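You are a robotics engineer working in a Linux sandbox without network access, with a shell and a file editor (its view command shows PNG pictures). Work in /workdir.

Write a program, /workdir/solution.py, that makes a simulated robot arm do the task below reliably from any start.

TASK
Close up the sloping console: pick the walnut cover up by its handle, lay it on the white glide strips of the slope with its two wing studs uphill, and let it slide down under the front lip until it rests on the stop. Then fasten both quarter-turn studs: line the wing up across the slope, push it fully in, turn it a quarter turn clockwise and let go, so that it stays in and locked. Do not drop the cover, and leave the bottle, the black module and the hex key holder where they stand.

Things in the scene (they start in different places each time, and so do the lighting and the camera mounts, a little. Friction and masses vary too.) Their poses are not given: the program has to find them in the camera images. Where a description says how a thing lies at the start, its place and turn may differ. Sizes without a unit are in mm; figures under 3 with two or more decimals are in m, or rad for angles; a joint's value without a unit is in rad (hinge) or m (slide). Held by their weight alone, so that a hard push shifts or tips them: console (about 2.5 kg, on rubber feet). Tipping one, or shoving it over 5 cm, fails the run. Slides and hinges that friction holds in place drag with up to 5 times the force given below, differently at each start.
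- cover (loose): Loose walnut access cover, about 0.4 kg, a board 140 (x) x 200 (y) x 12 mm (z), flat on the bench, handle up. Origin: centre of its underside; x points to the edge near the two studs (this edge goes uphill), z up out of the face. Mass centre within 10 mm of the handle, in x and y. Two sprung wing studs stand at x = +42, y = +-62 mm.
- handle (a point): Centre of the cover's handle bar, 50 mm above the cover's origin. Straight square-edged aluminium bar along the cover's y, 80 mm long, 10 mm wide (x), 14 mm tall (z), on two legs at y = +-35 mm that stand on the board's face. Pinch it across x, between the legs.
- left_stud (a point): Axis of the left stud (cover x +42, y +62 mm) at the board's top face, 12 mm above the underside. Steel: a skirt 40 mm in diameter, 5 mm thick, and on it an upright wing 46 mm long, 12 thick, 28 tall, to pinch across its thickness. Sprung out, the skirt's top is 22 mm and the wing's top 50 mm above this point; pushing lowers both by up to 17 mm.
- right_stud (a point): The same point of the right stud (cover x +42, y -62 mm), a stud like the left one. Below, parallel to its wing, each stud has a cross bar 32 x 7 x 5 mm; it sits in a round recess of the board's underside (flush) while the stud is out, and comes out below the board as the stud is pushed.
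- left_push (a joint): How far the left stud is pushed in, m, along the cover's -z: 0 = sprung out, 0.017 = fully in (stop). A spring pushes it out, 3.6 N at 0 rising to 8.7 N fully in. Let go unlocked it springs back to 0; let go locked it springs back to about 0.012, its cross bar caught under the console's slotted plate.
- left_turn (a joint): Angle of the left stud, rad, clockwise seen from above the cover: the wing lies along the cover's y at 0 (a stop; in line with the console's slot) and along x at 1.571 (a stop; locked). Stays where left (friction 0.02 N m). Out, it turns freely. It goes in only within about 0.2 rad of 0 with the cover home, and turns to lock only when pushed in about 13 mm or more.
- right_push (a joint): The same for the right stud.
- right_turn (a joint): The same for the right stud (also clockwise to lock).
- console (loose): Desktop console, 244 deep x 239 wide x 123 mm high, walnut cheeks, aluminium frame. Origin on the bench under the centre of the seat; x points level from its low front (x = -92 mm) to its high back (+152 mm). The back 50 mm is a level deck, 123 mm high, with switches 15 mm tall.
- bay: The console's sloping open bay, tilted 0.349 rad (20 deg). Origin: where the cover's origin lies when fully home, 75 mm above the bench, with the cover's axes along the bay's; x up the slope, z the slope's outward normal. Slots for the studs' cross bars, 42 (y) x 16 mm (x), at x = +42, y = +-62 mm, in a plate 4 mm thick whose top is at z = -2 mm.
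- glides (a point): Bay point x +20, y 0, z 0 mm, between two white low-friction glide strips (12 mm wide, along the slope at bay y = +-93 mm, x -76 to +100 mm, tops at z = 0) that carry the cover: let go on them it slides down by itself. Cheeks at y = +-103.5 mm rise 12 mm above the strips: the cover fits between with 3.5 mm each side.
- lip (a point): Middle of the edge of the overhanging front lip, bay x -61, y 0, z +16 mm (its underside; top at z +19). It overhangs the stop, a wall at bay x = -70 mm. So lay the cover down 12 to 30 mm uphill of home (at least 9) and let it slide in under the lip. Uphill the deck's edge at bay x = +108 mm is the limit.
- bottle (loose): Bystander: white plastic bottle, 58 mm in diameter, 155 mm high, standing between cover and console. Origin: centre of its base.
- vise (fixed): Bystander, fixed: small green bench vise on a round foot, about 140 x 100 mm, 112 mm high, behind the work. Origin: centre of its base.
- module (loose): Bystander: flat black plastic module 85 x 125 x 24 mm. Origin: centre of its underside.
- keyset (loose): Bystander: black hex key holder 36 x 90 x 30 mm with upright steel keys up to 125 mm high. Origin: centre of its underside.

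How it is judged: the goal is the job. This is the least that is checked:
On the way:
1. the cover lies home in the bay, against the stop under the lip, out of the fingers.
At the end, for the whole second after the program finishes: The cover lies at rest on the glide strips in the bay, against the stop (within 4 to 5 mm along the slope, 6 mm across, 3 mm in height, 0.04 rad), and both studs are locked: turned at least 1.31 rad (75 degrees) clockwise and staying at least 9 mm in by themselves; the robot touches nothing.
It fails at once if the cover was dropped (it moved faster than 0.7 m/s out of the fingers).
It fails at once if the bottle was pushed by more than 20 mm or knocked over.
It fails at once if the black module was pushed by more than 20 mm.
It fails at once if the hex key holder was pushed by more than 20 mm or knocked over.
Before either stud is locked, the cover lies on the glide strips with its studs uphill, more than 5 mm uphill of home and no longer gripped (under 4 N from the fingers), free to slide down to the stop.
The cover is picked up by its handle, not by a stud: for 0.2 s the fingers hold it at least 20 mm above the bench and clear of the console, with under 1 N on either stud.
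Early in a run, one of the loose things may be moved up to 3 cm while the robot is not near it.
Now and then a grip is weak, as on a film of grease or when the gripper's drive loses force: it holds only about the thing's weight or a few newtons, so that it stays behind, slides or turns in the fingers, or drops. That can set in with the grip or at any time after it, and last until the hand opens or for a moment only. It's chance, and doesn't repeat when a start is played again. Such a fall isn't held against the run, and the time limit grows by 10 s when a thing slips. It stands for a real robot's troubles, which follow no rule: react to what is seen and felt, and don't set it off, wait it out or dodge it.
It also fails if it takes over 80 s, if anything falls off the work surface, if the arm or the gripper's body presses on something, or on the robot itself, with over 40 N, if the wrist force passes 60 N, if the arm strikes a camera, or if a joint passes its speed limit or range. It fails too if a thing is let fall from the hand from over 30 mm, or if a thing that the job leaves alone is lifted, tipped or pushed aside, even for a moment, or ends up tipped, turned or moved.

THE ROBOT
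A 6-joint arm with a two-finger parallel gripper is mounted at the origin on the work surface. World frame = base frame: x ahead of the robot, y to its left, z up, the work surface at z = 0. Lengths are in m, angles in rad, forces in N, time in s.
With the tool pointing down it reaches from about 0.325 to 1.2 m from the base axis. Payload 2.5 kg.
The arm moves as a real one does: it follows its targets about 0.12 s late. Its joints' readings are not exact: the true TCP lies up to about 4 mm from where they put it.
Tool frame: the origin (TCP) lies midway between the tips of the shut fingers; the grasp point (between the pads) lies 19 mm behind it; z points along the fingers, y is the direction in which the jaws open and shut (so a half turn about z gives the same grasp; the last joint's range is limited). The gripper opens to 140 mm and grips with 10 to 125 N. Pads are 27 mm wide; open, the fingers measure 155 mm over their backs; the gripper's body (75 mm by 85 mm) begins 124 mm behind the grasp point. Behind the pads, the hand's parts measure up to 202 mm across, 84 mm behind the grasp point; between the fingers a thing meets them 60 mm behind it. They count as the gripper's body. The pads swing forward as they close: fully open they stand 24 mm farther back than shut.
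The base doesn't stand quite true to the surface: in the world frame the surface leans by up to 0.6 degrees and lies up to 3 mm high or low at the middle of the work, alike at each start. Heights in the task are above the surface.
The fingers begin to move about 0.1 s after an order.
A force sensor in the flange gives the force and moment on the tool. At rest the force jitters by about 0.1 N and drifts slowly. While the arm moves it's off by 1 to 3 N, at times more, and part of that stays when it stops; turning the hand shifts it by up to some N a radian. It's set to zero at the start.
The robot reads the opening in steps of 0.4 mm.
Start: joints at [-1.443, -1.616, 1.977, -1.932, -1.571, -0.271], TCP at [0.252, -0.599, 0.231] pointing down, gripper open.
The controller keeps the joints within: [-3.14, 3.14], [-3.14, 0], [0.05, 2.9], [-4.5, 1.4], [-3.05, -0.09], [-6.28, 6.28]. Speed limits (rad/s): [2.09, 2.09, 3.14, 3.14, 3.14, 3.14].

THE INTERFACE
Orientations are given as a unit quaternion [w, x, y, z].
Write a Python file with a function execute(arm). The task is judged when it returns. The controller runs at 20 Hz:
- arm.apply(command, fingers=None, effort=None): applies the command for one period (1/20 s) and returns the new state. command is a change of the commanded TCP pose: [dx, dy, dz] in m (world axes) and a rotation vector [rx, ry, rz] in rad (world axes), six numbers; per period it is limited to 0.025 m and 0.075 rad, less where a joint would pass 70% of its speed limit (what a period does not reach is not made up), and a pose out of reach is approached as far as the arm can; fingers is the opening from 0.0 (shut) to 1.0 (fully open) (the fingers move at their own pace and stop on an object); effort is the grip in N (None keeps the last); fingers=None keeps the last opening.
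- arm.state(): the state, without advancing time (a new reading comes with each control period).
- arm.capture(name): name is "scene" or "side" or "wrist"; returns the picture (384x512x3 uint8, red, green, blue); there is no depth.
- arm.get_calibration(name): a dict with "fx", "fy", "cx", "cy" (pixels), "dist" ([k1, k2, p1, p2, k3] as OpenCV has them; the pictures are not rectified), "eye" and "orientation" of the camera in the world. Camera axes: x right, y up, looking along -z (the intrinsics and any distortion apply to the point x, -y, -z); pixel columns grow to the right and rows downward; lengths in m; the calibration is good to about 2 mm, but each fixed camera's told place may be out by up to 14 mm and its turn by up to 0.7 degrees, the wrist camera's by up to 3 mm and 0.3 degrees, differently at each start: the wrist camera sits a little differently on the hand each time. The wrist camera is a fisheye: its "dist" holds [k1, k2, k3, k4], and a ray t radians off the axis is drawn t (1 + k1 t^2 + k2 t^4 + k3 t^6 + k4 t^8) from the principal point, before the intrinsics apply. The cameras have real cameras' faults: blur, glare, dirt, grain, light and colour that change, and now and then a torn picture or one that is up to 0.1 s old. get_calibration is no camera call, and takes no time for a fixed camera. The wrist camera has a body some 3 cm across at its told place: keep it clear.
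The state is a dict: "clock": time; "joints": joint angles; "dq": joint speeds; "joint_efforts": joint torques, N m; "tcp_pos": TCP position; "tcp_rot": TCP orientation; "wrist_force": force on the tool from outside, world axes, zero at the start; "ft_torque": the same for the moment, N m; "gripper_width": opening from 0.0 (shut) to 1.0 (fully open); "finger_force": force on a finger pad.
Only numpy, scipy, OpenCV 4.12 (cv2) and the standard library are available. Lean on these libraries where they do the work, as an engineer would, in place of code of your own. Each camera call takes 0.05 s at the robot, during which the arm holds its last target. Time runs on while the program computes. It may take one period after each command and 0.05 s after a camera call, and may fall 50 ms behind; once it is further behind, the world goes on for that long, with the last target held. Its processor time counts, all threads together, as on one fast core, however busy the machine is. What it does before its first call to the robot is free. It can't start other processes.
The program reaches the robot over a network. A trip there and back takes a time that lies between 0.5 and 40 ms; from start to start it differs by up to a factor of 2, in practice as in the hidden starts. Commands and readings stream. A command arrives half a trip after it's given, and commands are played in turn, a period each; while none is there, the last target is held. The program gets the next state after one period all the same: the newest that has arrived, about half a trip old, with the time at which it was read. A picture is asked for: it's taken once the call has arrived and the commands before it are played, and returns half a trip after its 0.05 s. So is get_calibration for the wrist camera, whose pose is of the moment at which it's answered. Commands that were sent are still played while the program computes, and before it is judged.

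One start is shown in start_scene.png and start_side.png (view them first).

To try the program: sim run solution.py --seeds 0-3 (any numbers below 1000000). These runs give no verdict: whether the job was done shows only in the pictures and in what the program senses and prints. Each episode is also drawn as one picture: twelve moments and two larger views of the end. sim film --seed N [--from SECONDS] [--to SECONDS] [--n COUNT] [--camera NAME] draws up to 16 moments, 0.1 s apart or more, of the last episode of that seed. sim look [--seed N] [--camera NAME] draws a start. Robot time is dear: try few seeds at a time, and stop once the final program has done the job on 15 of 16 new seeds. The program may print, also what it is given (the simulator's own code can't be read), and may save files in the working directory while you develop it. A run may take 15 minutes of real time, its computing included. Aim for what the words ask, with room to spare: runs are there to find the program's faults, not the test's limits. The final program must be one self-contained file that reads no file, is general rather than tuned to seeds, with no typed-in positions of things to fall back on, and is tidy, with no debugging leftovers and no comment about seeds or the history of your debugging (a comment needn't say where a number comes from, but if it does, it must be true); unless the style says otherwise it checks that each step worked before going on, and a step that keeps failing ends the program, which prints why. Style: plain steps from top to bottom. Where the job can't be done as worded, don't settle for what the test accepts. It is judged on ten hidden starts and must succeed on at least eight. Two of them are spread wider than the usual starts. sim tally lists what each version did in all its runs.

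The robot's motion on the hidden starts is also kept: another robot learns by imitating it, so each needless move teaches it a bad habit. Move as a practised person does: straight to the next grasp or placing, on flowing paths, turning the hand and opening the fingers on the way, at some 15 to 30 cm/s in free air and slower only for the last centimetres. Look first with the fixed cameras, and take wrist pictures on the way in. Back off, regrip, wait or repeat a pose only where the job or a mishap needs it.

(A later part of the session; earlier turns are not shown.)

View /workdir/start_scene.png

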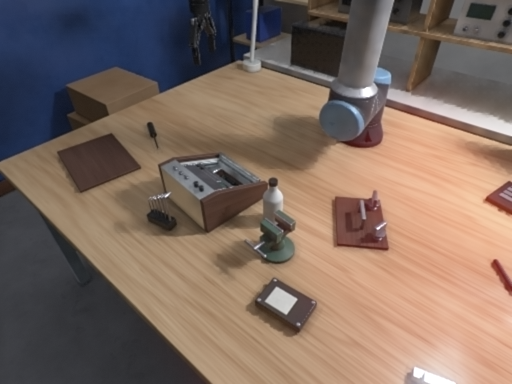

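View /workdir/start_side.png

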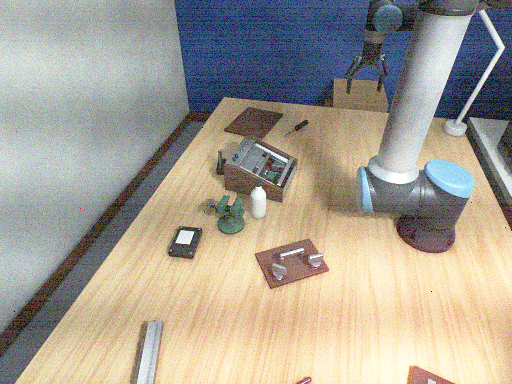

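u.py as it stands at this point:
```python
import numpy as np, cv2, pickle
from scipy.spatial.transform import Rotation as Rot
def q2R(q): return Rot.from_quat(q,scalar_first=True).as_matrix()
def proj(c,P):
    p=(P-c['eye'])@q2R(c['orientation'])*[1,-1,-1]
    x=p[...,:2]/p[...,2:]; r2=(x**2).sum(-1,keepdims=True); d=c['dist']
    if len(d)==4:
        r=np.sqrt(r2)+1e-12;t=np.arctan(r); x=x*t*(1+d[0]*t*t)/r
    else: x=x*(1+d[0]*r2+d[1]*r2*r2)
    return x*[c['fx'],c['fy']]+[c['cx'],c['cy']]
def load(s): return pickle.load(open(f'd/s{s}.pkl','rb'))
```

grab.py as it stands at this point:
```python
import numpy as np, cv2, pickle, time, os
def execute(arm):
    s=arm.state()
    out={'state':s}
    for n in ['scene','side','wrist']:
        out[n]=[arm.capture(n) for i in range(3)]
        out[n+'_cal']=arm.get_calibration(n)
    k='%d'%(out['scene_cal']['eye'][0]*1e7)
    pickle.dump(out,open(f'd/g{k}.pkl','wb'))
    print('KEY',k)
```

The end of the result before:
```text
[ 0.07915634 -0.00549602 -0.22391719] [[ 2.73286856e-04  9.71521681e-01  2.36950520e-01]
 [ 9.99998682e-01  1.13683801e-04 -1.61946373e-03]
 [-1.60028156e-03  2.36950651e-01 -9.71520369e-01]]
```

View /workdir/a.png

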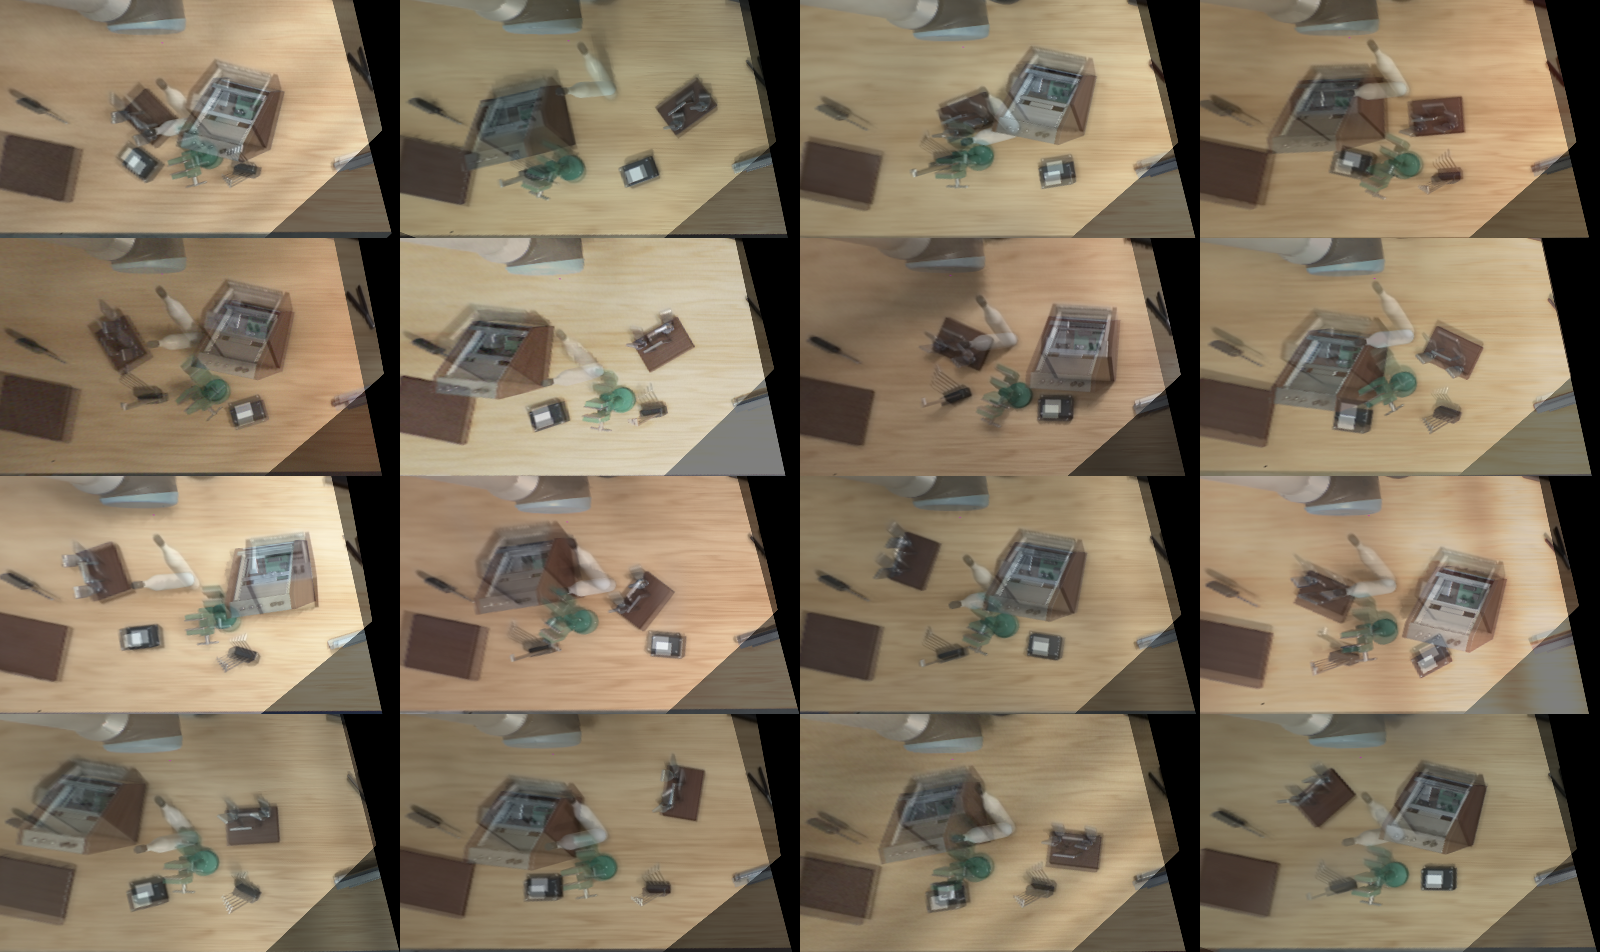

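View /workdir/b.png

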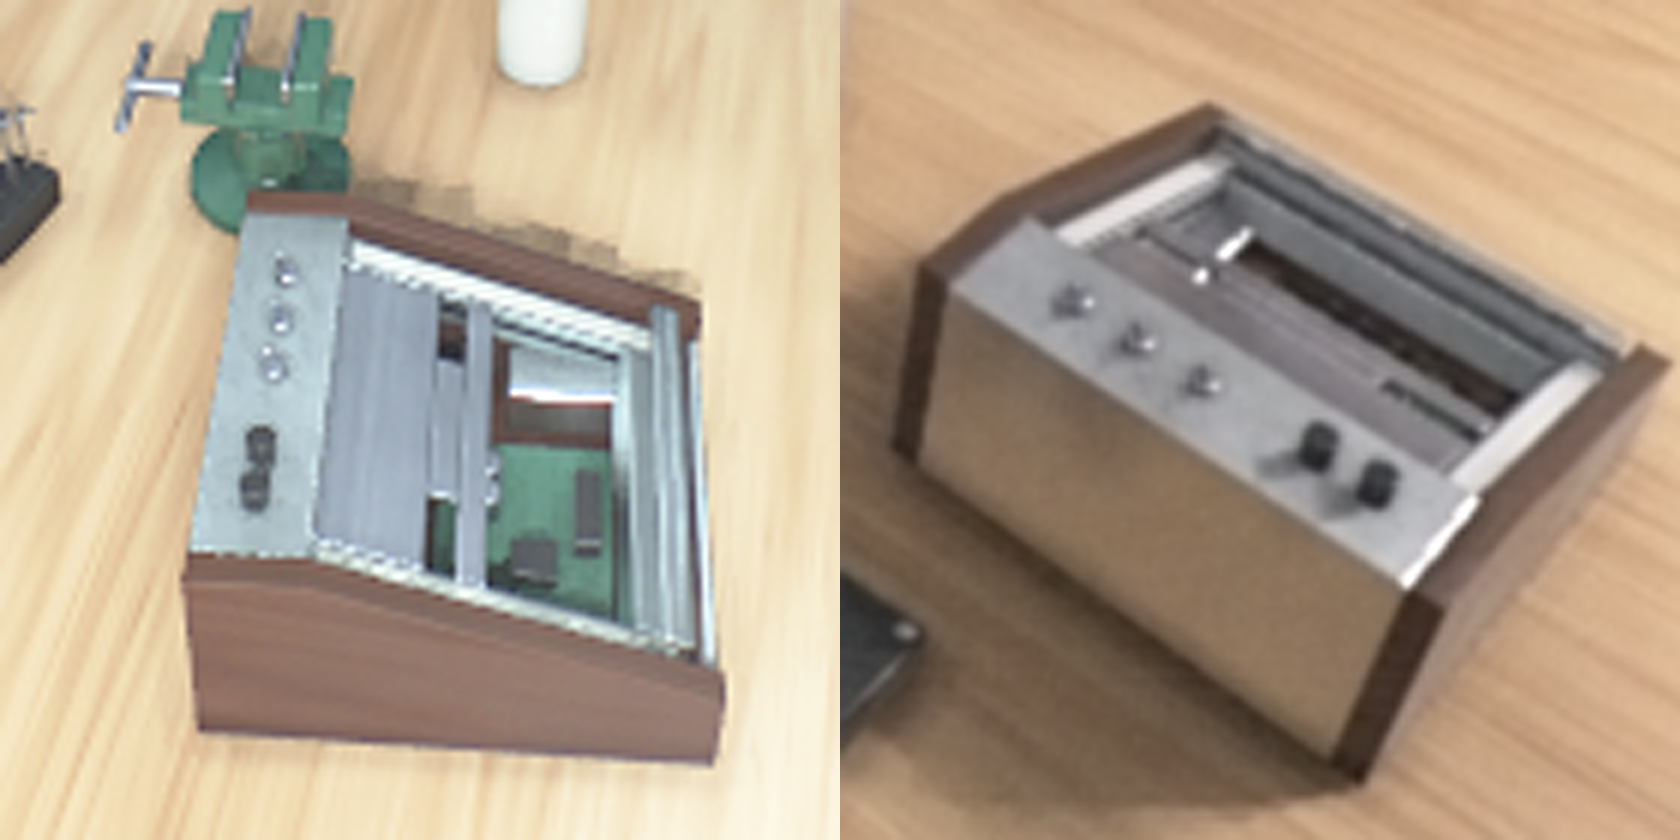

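```bash
cd /workdir; cat > f.py <<'E'
from u import *
def feats(im,c):
    im=cv2.GaussianBlur(cv2.medianBlur(im,3),(0,0),.7)
    X,Y=np.meshgrid(np.arange(0.2,.95,.02),np.arange(-.7,.7,.02),indexing='ij')
    uv=proj(c,np.stack([X,Y,0*X],-1)).astype('f4')
    L=np.log(im.astype('f4')+6)
    F=np.dstack([L[...,1],L[...,0]-L[...,1],L[...,2]-L[...,1]])
    s=cv2.remap(F,uv,None,1,borderMode=cv2.BORDER_REPLICATE).reshape(-1,3)
    return F-np.median(s,0),np.median(s,0)
if __name__=='__main__':
  for n in ['scene','side']:
    o=[]
    for s in range(16):
        d=load(s);F,m=feats(d[n][0],d[n+'_cal']);print(s,n,m.round(2))
        v=np.dstack([128+F[...,2]*300,200+F[...,0]*130,128+F[...,1]*500]).clip(0,255).astype('u1')
        o.append(v[90:350,50:450])
    cv2.imwrite(f'f_{n}.png',np.vstack([np.hstack(o[i:i+4]) for i in range(0,16,4)]))
E
python3 f.py
```

View /workdir/f_scene.png

View /workdir/f_side.png

```text
0 scene [ 5.    0.13 -0.22]
1 scene [ 4.84  0.06 -0.25]
2 scene [ 4.95  0.08 -0.27]
3 scene [ 5.    0.16 -0.23]
4 scene [ 4.93  0.14 -0.21]
5 scene [ 4.87  0.13 -0.25]
6 scene [ 4.94  0.19 -0.22]
7 scene [ 4.7   0.2  -0.23]
8 scene [ 5.14  0.13 -0.2 ]
9 scene [ 4.94  0.22 -0.25]
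10 scene [ 4.82  0.13 -0.25]
11 scene [ 4.75  0.22 -0.25]
12 scene [ 4.93  0.14 -0.2 ]
13 scene [ 4.97  0.13 -0.23]
14 scene [ 4.88  0.14 -0.28]
15 scene [ 4.71  0.07 -0.23]
0 side [ 5.11  0.14 -0.2 ]
1 side [ 5.08  0.1  -0.22]
2 side [ 5.11  0.11 -0.19]
3 side [ 4.94  0.17 -0.29]
4 side [ 4.75  0.21 -0.3 ]
5 side [ 5.51  0.03 -0.11]
6 side [ 4.62  0.13 -0.19]
7 side [ 5.3   0.08 -0.24]
8 side [ 5.28  0.1  -0.18]
9 side [ 5.1   0.14 -0.17]
10 side [ 4.91  0.12 -0.22]
11 side [ 5.36  0.1  -0.19]
12 side [ 4.95  0.07 -0.2 ]
13 side [ 4.79  0.1  -0.21]
14 side [ 4.96  0.1  -0.19]
15 side [ 5.04  0.1  -0.22]
```

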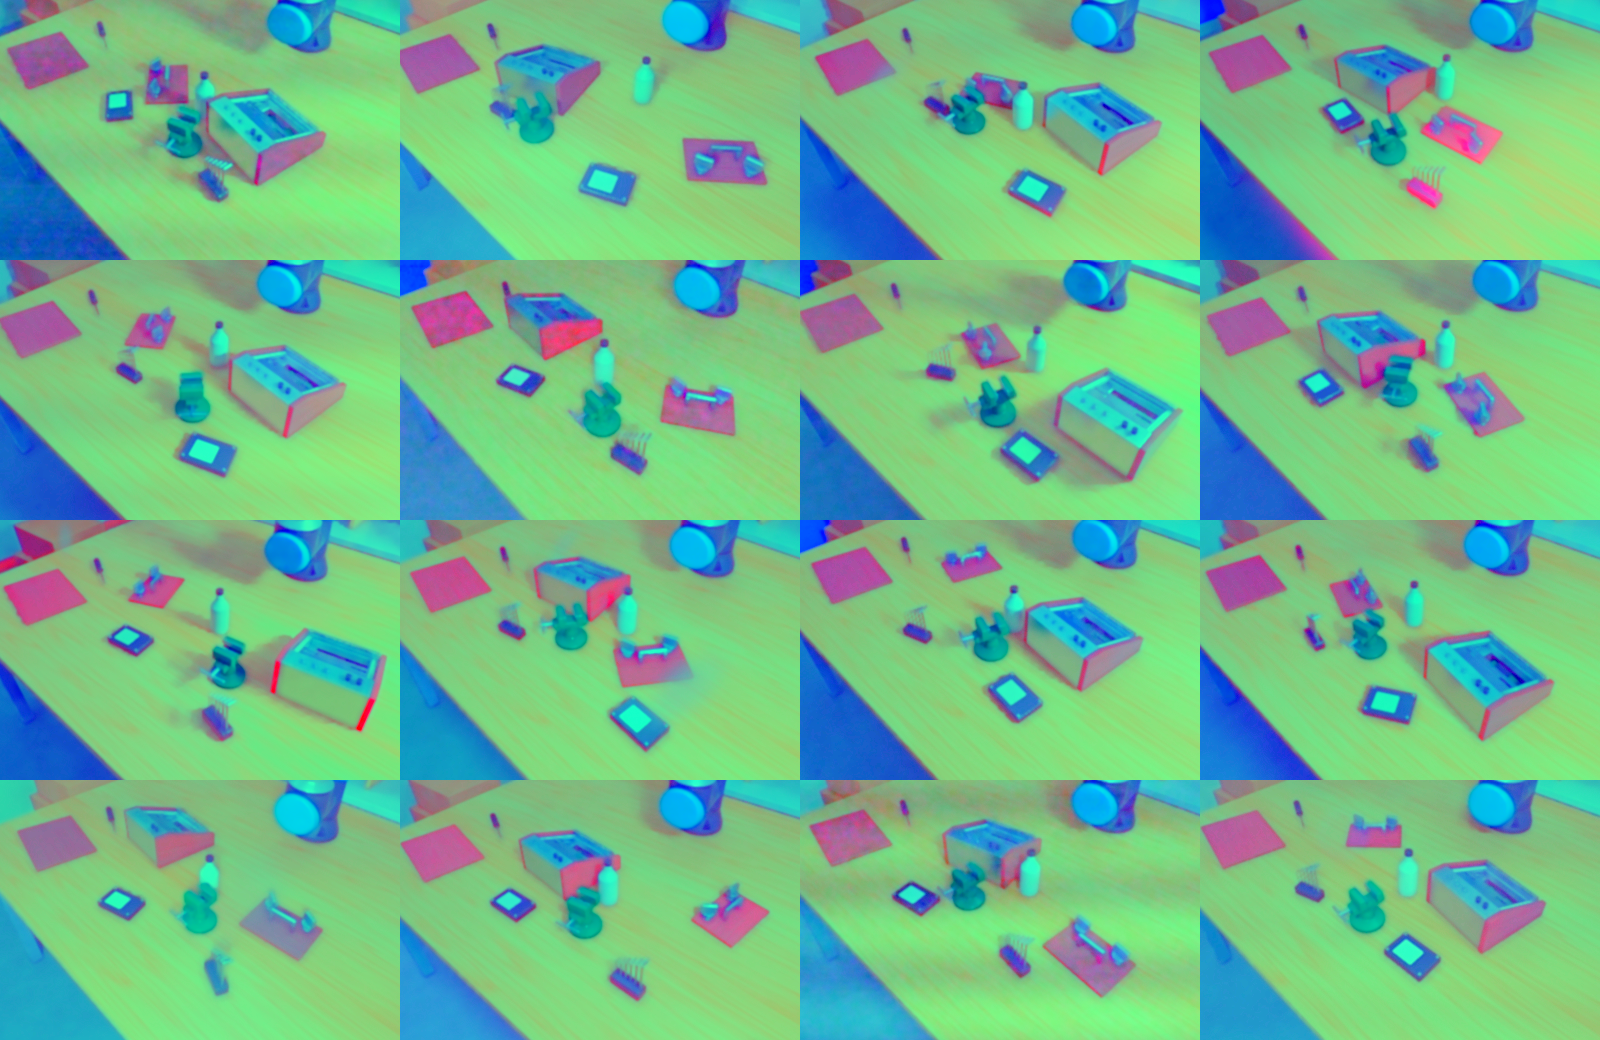

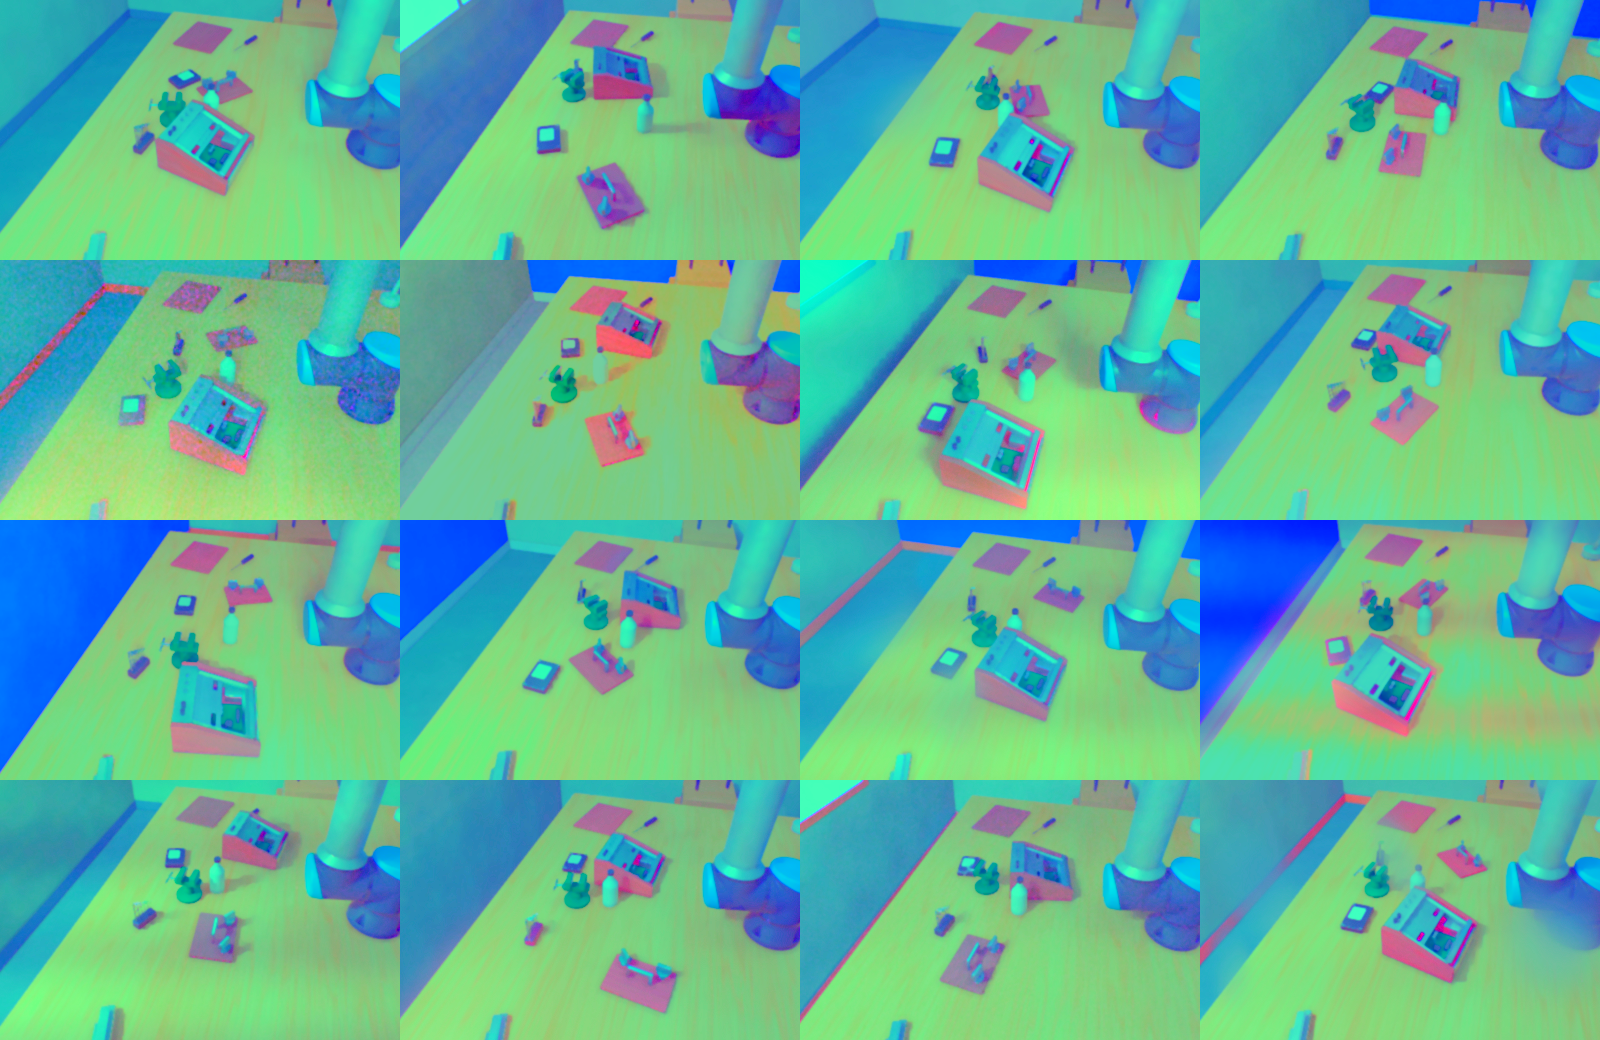

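```bash
cd /workdir; cat > v.py <<'E'
import numpy as np, cv2
from scipy.spatial.transform import Rotation as Rot
from scipy.special import expit
MM=1e-3
def pose(p=(0,0,0),r=(0,0,0)):
    T=np.eye(4); T[:3,:3]=Rot.from_rotvec(r).as_matrix(); T[:3,3]=p; return T
def flat(x,y,yaw): return pose((x,y,0),(0,0,yaw))
def tf(T,P): return P@T[:3,:3].T+T[:3,3]
BAY=pose((0,0,.075),(0,-.349,0))
class View:
    def __init__(s,im,c):
        s.image=im; s.c=c; s.T=np.eye(4); s.T[:3,:3]=Rot.from_quat(c['orientation'],scalar_first=True).as_matrix()*[1,-1,-1]; s.T[:3,3]=c['eye']
    def project(s,P):
        c=s.c;p=(P-s.T[:3,3])@s.T[:3,:3]
        x=p[...,:2]/np.maximum(p[...,2:],1e-3); r2=(x**2).sum(-1,keepdims=True); d=c['dist']
        if len(d)==4:
            r=np.sqrt(r2)+1e-12;t=np.arctan(r); x=x*t*(1+d[0]*t*t)/r
        else: x=x*(1+d[0]*r2+d[1]*r2*r2)
        return (x*[c['fx'],c['fy']]+[c['cx'],c['cy']])
    def sample(s,im,P): return cv2.remap(im,s.project(P).astype('f4'),None,1)
def grid(xs,ys,zs): return np.stack(np.meshgrid(xs,ys,zs,indexing='ij'),-1).reshape(-1,3)*MM
def materials(v):
    L=np.log(cv2.GaussianBlur(v.image,(0,0),.8).astype('f4')+6)
    F=np.dstack([L[...,1],L[...,0]-L[...,1],L[...,2]-L[...,1]])
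    # bench colour
    small=cv2.resize(F,None,fx=1/8,fy=1/8,interpolation=cv2.INTER_AREA)
    P=grid(np.arange(250,900,25),np.arange(-600,600,25),[0]); uv=v.project(P)
    ok=((uv>0)&(uv<[511,383])).all(1); uv=uv[ok]
    s=F[uv[:,1].astype(int),uv[:,0].astype(int)]
    def B(u,w): u=u/256-1;w=w/192-1; return np.stack([1+0*u,u,w,u*u,u*w,w*w],-1)
    A=B(*uv.T); fit=np.median(s,0)
    for it in range(4):
        w=1/(1+(((s-fit)/[.15,.05,.05])**2).sum(1))
        k=np.linalg.lstsq(A*w[:,None],s*w[:,None],rcond=None)[0]; fit=A@k
    U,W=np.meshgrid(np.arange(4,512,8.),np.arange(4,384,8.))
    bg=np.clip(B(U,W)@k,fit.min(0),fit.max(0))
    F=F-cv2.resize(bg.astype('f4'),(512,384))
    l,r,b=cv2.split(F)
    dark=expit((-l-.42)/.08)
    walnut=dark*expit((r+.05)/.025)
    metal=expit((b-r-.2)/.04)*expit((-r-.03)/.025)*expit((l+1.1)/.1)
    bench=(1-dark)*(1-metal)
    return dict(walnut=walnut,metal=metal,bench=bench)
def cover_marks():
    g=grid(np.linspace(-60,60,6),np.linspace(-90,90,8),[12])
    ring=np.vstack([grid([-84,84],np.linspace(-90,90,7),[6]),grid(np.linspace(-60,60,5),[-114,114],[6])])
    st=np.vstack([grid([36,48],[-68,-56,56,68],[45]),grid([0],[-30,-10,10,30],[54])])
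    return [('walnut',g,1),('bench',ring,.8),('walnut',ring,-.3),('metal',st,.5),('walnut',st,-.3)]
def console_marks():
    top=tf(BAY,grid(np.linspace(-50,85,5),np.linspace(-90,90,5),[0]))
    deck=grid([110,140],np.linspace(-92,92,6),[123])
    ch=np.vstack([tf(BAY,grid(np.linspace(-85,100,7),[-112,112],[12])),grid([125,145],[-112,112],[123])])
    ring=np.vstack([grid(np.linspace(-80,140,6),[135],[0]),grid([168],np.linspace(-110,110,6),[0])])
    side=grid(np.linspace(-70,140,5),[119],[15,40]); side=np.vstack([side,grid([60,100,140],[119],[80])])
    return [('metal',top,.6),('metal',deck,.6),('walnut',ch,.6),('walnut',side,.5),('bench',ring,.3)]
def search(v,maps,marks,lo,n,step,yaws):
    pad=int(.21/step)+1
    xs=(lo[0]+step*np.arange(-pad,n[0]+pad))/MM; ys=(lo[1]+step*np.arange(-pad,n[1]+pad))/MM
    out=np.zeros((len(yaws),*n),'f4'); planes={}; layers={}
    for m,P,w in marks:
        for k,yaw in enumerate(yaws):
            Q=tf(flat(0,0,yaw),P)
            for (i,j),z in zip(np.rint(Q[:,:2]/step).astype(int)+pad,np.rint(Q[:,2]/.006)*6):
                if z not in planes: planes[z]=v.project(grid(xs,ys,[z])).astype('f4').reshape(len(xs),len(ys),2)
                if (m,z) not in layers: layers[m,z]=cv2.remap(maps[m],planes[z],None,1)
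                out[k]+=layers[m,z][i:i+n[0],j:j+n[1]]*np.float32(w/len(P))
    return out
def coarse(views,maps,marks,yaws,excl=None):
    from scipy.ndimage import maximum_filter
    lo=np.array([.25,-.55]);step=.008;n=(70,138)
    S=[search(v,m,marks,lo,n,step,yaws) for v,m in zip(views,maps)]
    tot=sum(maximum_filter(s,(1,3,3))+.5*s for s in S)/1.5/len(S)
    if excl is not None:
        X,Y=np.meshgrid(lo[0]+step*np.arange(n[0]),lo[1]+step*np.arange(n[1]),indexing='ij')
        tot[:,np.hypot(X-excl[0],Y-excl[1])<.17]=0
    k,i,j=np.unravel_index(tot.argmax(),tot.shape)
    t2=tot.copy();t2[:,max(i-8,0):i+9,max(j-8,0):j+9]=0
    return (lo[0]+i*step,lo[1]+j*step,yaws[k]),(tot.max(),t2.max(),tot[(k+len(yaws)//2)%len(yaws),max(i-2,0):i+3,max(j-2,0):j+3].max())
def find(views):
    maps=[materials(v) for v in views]
    con,s1=coarse(views,maps,console_marks(),np.radians(np.arange(-70,71,5)))
    cov,s2=coarse(views,maps,cover_marks(),np.radians(np.arange(-180,180,7.5)),tf(flat(*con),np.array([.03,0,0])))
    return con,cov,s1,s2
E
cat > t1.py <<'E'
from v import *
from u import load
import time
o=[]
for s in range(16):
    d=load(s);views=[View(d[n][0],d[n+'_cal']) for n in ['scene','side']]
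    t=time.time();con,cov,s1,s2=find(views);print(s,np.round(con,3),np.round(cov,3),np.round(s1,2),np.round(s2,2),round(time.time()-t,2))
    v=views[s%2];im=v.image[:,:,::-1].copy()
    for T,M in [(flat(*con),console_marks()),(flat(*cov),cover_marks())]:
        for m,P,w in M:
            if w>0:
              for u in v.project(tf(T,P)): cv2.circle(im,tuple(np.rint(u).astype(int)),1,dict(walnut=(0,0,255),metal=(255,255,0),bench=(0,255,0))[m],-1)
    o.append(im[90:350,50:450])
cv2.imwrite('a.png',np.vstack([np.hstack(o[i:i+4]) for i in range(0,16,4)]))
E
python3 t1.py
```

View /workdir/a.png

```text
0 [ 0.522  0.194 -0.262] [ 0.57  -0.198 -0.785] [2.11 1.58 1.39] [1.62 1.09 1.26] 0.59
1 [ 0.562 -0.246  0.262] [0.53  0.354 0.654] [2.12 1.49 1.01] [1.84 1.17 1.45] 0.51
2 [ 0.466  0.25  -0.175] [ 0.562 -0.118  0.393] [2.23 1.56 1.3 ] [1.42 1.2  1.11] 0.52
3 [ 0.506 -0.174  0.087] [0.562 0.154 0.131] [2.13 1.53 1.12] [1.76 1.1  1.54] 0.51
4 [ 0.458  0.234 -0.175] [ 0.522 -0.31   2.094] [2.15 1.57 1.36] [1.63 1.17 1.32] 0.49
5 [ 0.53  -0.318 -0.087] [ 0.522  0.25  -2.618] [2.13 1.59 1.34] [1.65 1.13 1.4 ] 0.47
6 [ 0.514  0.354 -0.087] [ 0.53  -0.142 -0.393] [2.04 1.48 1.27] [1.6  1.07 1.36] 0.45
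7 [ 0.562 -0.174 -0.087] [ 0.554  0.218 -0.393] [1.94 1.52 1.36] [1.87 1.15 1.44] 0.44
8 [0.474 0.322 0.175] [ 0.49  -0.366 -1.178] [2.2  1.59 1.05] [1.75 1.2  1.31] 0.49
9 [ 0.45  -0.206  0.087] [ 0.602  0.178 -2.225] [1.97 1.52 0.96] [1.81 1.17 1.36] 0.5
10 [ 0.482  0.21  -0.175] [ 0.442 -0.334 -1.963] [2.24 1.59 1.35] [1.83 1.2  1.37] 0.46
11 [ 0.562  0.29  -0.262] [ 0.57  -0.278  2.749] [2.22 1.51 1.36] [1.55 1.14 1.25] 0.49
12 [ 0.45  -0.342 -0.087] [ 0.546  0.218 -3.011] [2.12 1.61 1.47] [1.72 1.16 1.29] 0.47
13 [ 0.514 -0.198 -0.087] [ 0.418  0.33  -1.702] [2.09 1.5  1.37] [1.9  1.16 1.47] 0.47
14 [ 0.482 -0.166  0.175] [0.642 0.306 3.011] [1.93 1.47 0.97] [1.91 1.16 1.42] 0.41
15 [ 0.45   0.21  -0.175] [ 0.434 -0.294 -2.356] [2.21 1.57 1.35] [1.79 1.14 1.4 ] 0.42
```

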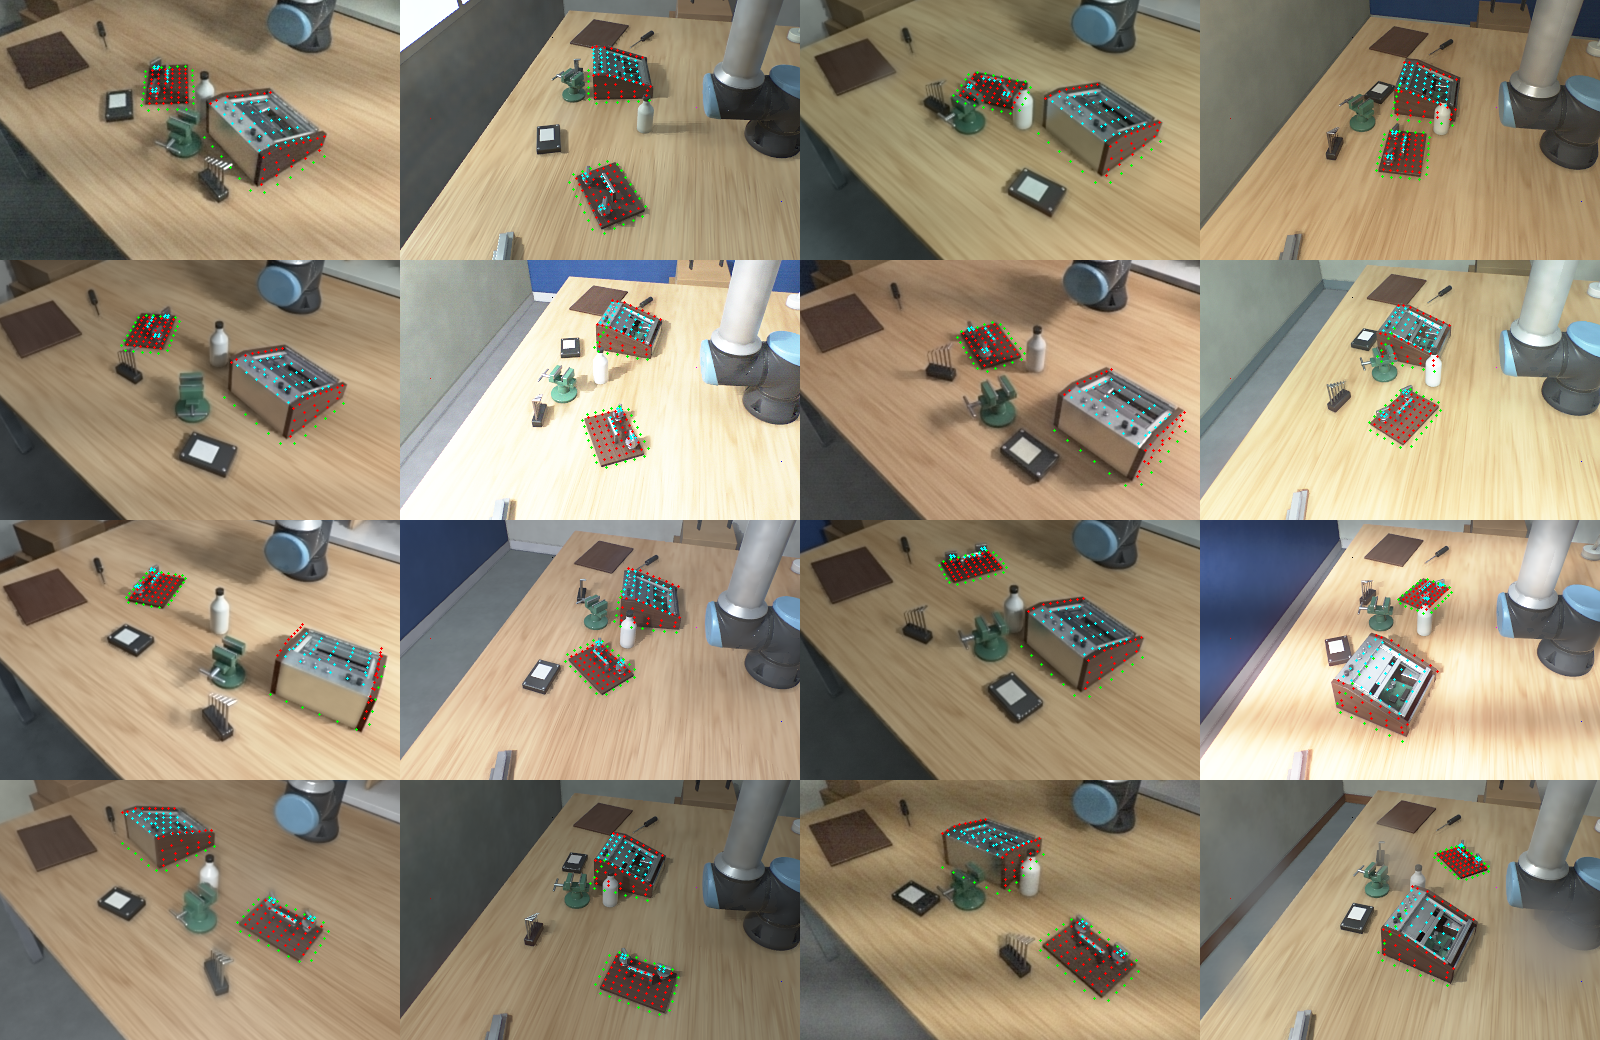

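```bash
cd /workdir; cat > m.py <<'E'
import pickle
inv=np.linalg.inv
def tcp(s):
    T=np.eye(4);T[:3,:3]=Rot.from_quat(s['tcp_rot'],scalar_first=True).as_matrix();T[:3,3]=s['tcp_pos'];return T
def hand(p,yaw): return pose(p,(0,0,yaw))@pose(r=(np.pi,0,0))
def execute(arm):
    out=[];cmd=[tcp(arm.state())]
    def snap(tag,n='wrist'):
        im=arm.capture(n);c=arm.get_calibration(n);out.append((tag,im,c,arm.state()));return View(im,c)
    def move(T,f=None,v=.25):
        A=cmd[0];dp=T[:3,3]-A[:3,3];dr=Rot.from_matrix(T[:3,:3]@A[:3,:3].T).as_rotvec()
        n=int(max(np.linalg.norm(dp)/v,np.linalg.norm(dr)/.9,.4)*20)
        t=np.linspace(0,1,n+1);s=np.diff(t*t*(3-2*t))
        for k in s: arm.apply(np.r_[dp,dr]*k,f)
        for i in range(7): st=arm.apply(np.zeros(6))
        cmd[0]=T;print(np.round(st['tcp_pos']-T[:3,3],4),st['joints'].round(2),st['wrist_force'].round(1),st['gripper_width'])
    views=[snap('scene','scene'),snap('side','side')]
    con,cov,_,_=find(views);print(con,cov)
    C=flat(*cov);K=flat(*con)@BAY
    sg=min([1,-1],key=lambda s:Rot.from_matrix((C@hand((0,0,0),s*np.pi/2))[:3,:3]@cmd[0][:3,:3].T).magnitude())
    move(C@hand((0,0,.22),sg*np.pi/2),.4);snap('cov22')
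    move(C@hand((0,0,.14),sg*np.pi/2));snap('cov14')
    move(C@hand((0,0,.10),sg*np.pi/2),.07);snap('cov10')
    move(C@hand((0,0,.25),sg*np.pi/2),.07)
    sg=min([1,-1],key=lambda s:Rot.from_matrix((K@hand((0,0,0),s*np.pi/2))[:3,:3]@cmd[0][:3,:3].T).magnitude())
    move(K@hand((.05,0,.17),sg*np.pi/2),1);snap('con17')
    move(K@hand((.02,0,.09),sg*np.pi/2));snap('con9')
    move(K@hand((-.04,0,.10),0));snap('con10')
    move(K@hand((-.03,-.05*sg,.09),sg*np.pi/4));snap('con10b')
    k='%d'%(views[0].c['eye'][0]*1e7)
    pickle.dump((con,cov,out),open(f'd/g{k}.pkl','wb'));print('KEY',k)
E
cat > ren.py <<'E'
import re,os,sys
t=open('log.txt').read()
for b in re.split(r'(?m)^(?=seed \d+:)',t):
    m=re.match(r'seed (\d+):.*?KEY (\d+)',b,re.S)
    if m: os.rename(f'd/g{m[2]}.pkl',f'd/{sys.argv[1]}{m[1]}.pkl')
E
cat v.py m.py > survey.py; sim run survey.py --seeds 0-2 > log.txt; python3 ren.py w; cat log.txt
python3 - <<'E'
import pickle,cv2,numpy as np
R=[]
for s in range(3):
    con,cov,o=pickle.load(open(f'd/w{s}.pkl','rb'))
    R.append(np.hstack([o[i][1][:,:,::-1] for i in (3,4,6,7)]))
cv2.imwrite('a.png',np.vstack(R))
E
```

View /workdir/a.png

```text
seed 0: ran (12.78 s, 0.18 s of it while the program computed)
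  peaks (forces smoothed over 0.04 s; joint_speed as a share of its limit): {'wrist_N': 2.71, 'joint_speed': 0.49}
  printed:
    (np.float64(0.522), np.float64(0.19399999999999995), np.float64(-0.2617993877991494)) (np.float64(0.5700000000000001), np.float64(-0.19800000000000006), np.float64(-0.7853981633974483))
    [-0.  0. -0.] [-0.63 -1.69  2.07 -1.95 -1.57  1.73] [ 4.4 -4.3 -0.4] 0.40064285714285713
    [-0.  0. -0.] [-0.63 -1.62  2.16 -2.11 -1.57  1.73] [ 3.6 -3.8 -0.1] 0.40064285714285713
    [-0.  0. -0.] [-0.63 -1.58  2.2  -2.19 -1.57  1.73] [ 4.3 -4.  -0.2] 0.071
    [ 0. -0.  0.] [-0.63 -1.71  2.03 -1.89 -1.57  1.73] [ 4.  -4.4 -0.5] 0.071
    [-0.  0. -0.] [ 0.13 -1.96  2.31 -2.25 -1.7   1.95] [ 2.5 -1.9  0.9] 0.9990714285714284
    [-0. -0. -0.] [ 0.14 -1.87  2.42 -2.45 -1.7   1.95] [ 3.  -1.9  1.3] 0.9990714285714284
    [0. 0. 0.] [ 0.2  -1.95  2.49 -2.42 -1.72  0.44] [-4.4 -1.4 -1.2] 0.9990714285714284
    [-0. -0. -0.] [ 0.29 -1.84  2.43 -2.47 -1.75  1.31] [-1.2 -0.5 -0.6] 0.9990714285714284
    KEY 11755124
seed 1: ran (15.63 s, 0.22 s of it while the program computed)
  peaks (forces smoothed over 0.04 s; joint_speed as a share of its limit): {'wrist_N': 2.71, 'joint_speed': 0.47}
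  printed:
    (np.float64(0.562), np.float64(-0.24600000000000005), np.float64(0.2617993877991494)) (np.float64(0.53), np.float64(0.354), np.float64(0.6544984694978736))
    [-0. -0. -0.] [ 0.31 -1.63  2.01 -1.95 -1.57  1.23] [ 0.7  0.7 -0.4] 0.40064285714285713
    [-0. -0. -0.] [ 0.31 -1.57  2.11 -2.11 -1.57  1.23] [0.5 0.7 0.2] 0.40064285714285713
    [-0. -0. -0.] [ 0.31 -1.52  2.15 -2.19 -1.57  1.23] [0.6 0.9 0.5] 0.071
    [0. 0. 0.] [ 0.31 -1.65  1.97 -1.89 -1.57  1.23] [ 0.4  0.6 -0.6] 0.071
    [-0. -0. -0.] [-0.92 -1.85  2.2  -2.06 -1.25  0.41] [-1.7  0.1  0.2] 0.9990714285714284
    [-0.  0. -0.] [-0.92 -1.78  2.31 -2.24 -1.25  0.41] [-1.1 -0.3  0.3] 0.9990714285714284
    [ 0. -0.  0.] [-1.04 -1.85  2.38 -2.19 -1.23 -1.29] [0.3 4.4 1. ] 0.9990714285714284
    [ 0. -0.  0.] [-0.98 -1.91  2.43 -2.21 -1.24 -0.44] [0.5 1.6 0.9] 0.9990714285714284
    KEY 11820013
seed 2: ran (12.97 s, 0.2 s of it while the program computed)
  peaks (forces smoothed over 0.04 s; joint_speed as a share of its limit): {'wrist_N': 2.7, 'joint_speed': 0.48}
  printed:
    (np.float64(0.46599999999999997), np.float64(0.25), np.float64(-0.17453292519943295)) (np.float64(0.562), np.float64(-0.11800000000000005), np.float64(0.39269908169872414))
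    [-0.  0. -0.] [-0.51 -1.74  2.11 -1.94 -1.57  0.66] [-0.  -0.4  0.1] 0.40064285714285713
    [-0.  0. -0.] [-0.51 -1.68  2.21 -2.1  -1.57  0.66] [-0.1 -0.6  0.5] 0.40064285714285713
    [-0.  0. -0.] [-0.51 -1.63  2.25 -2.19 -1.57  0.66] [0.5 0.2 0.6] 0.071
    [ 0. -0.  0.] [-0.51 -1.76  2.07 -1.88 -1.57  0.66] [-0.2 -0.4 -0.2] 0.071
    [-0.  0. -0.] [ 0.27 -2.01  2.34 -2.21 -1.72  1.99] [-1.2 -0.8  0.5] 0.9990714285714284
    [-0. -0. -0.] [ 0.27 -1.93  2.45 -2.42 -1.72  1.99] [-0.8 -0.6  0.6] 0.9990714285714284
    [-0. -0. -0.] [ 0.35 -2.01  2.52 -2.39 -1.74  0.49] [-0.   1.1  0.1] 0.9990714285714284
    [-0. -0. -0.] [ 0.44 -1.88  2.46 -2.44 -1.77  1.37] [-0.6 -0.3  0.4] 0.9990714285714284
    KEY 11923703
seed 0 drawn, picture: /workdir/pics/film_21_0.png
seed 1 drawn, picture: /workdir/pics/film_21_1.png
seed 2 drawn, picture: /workdir/pics/film_21_2.png
3 run
```

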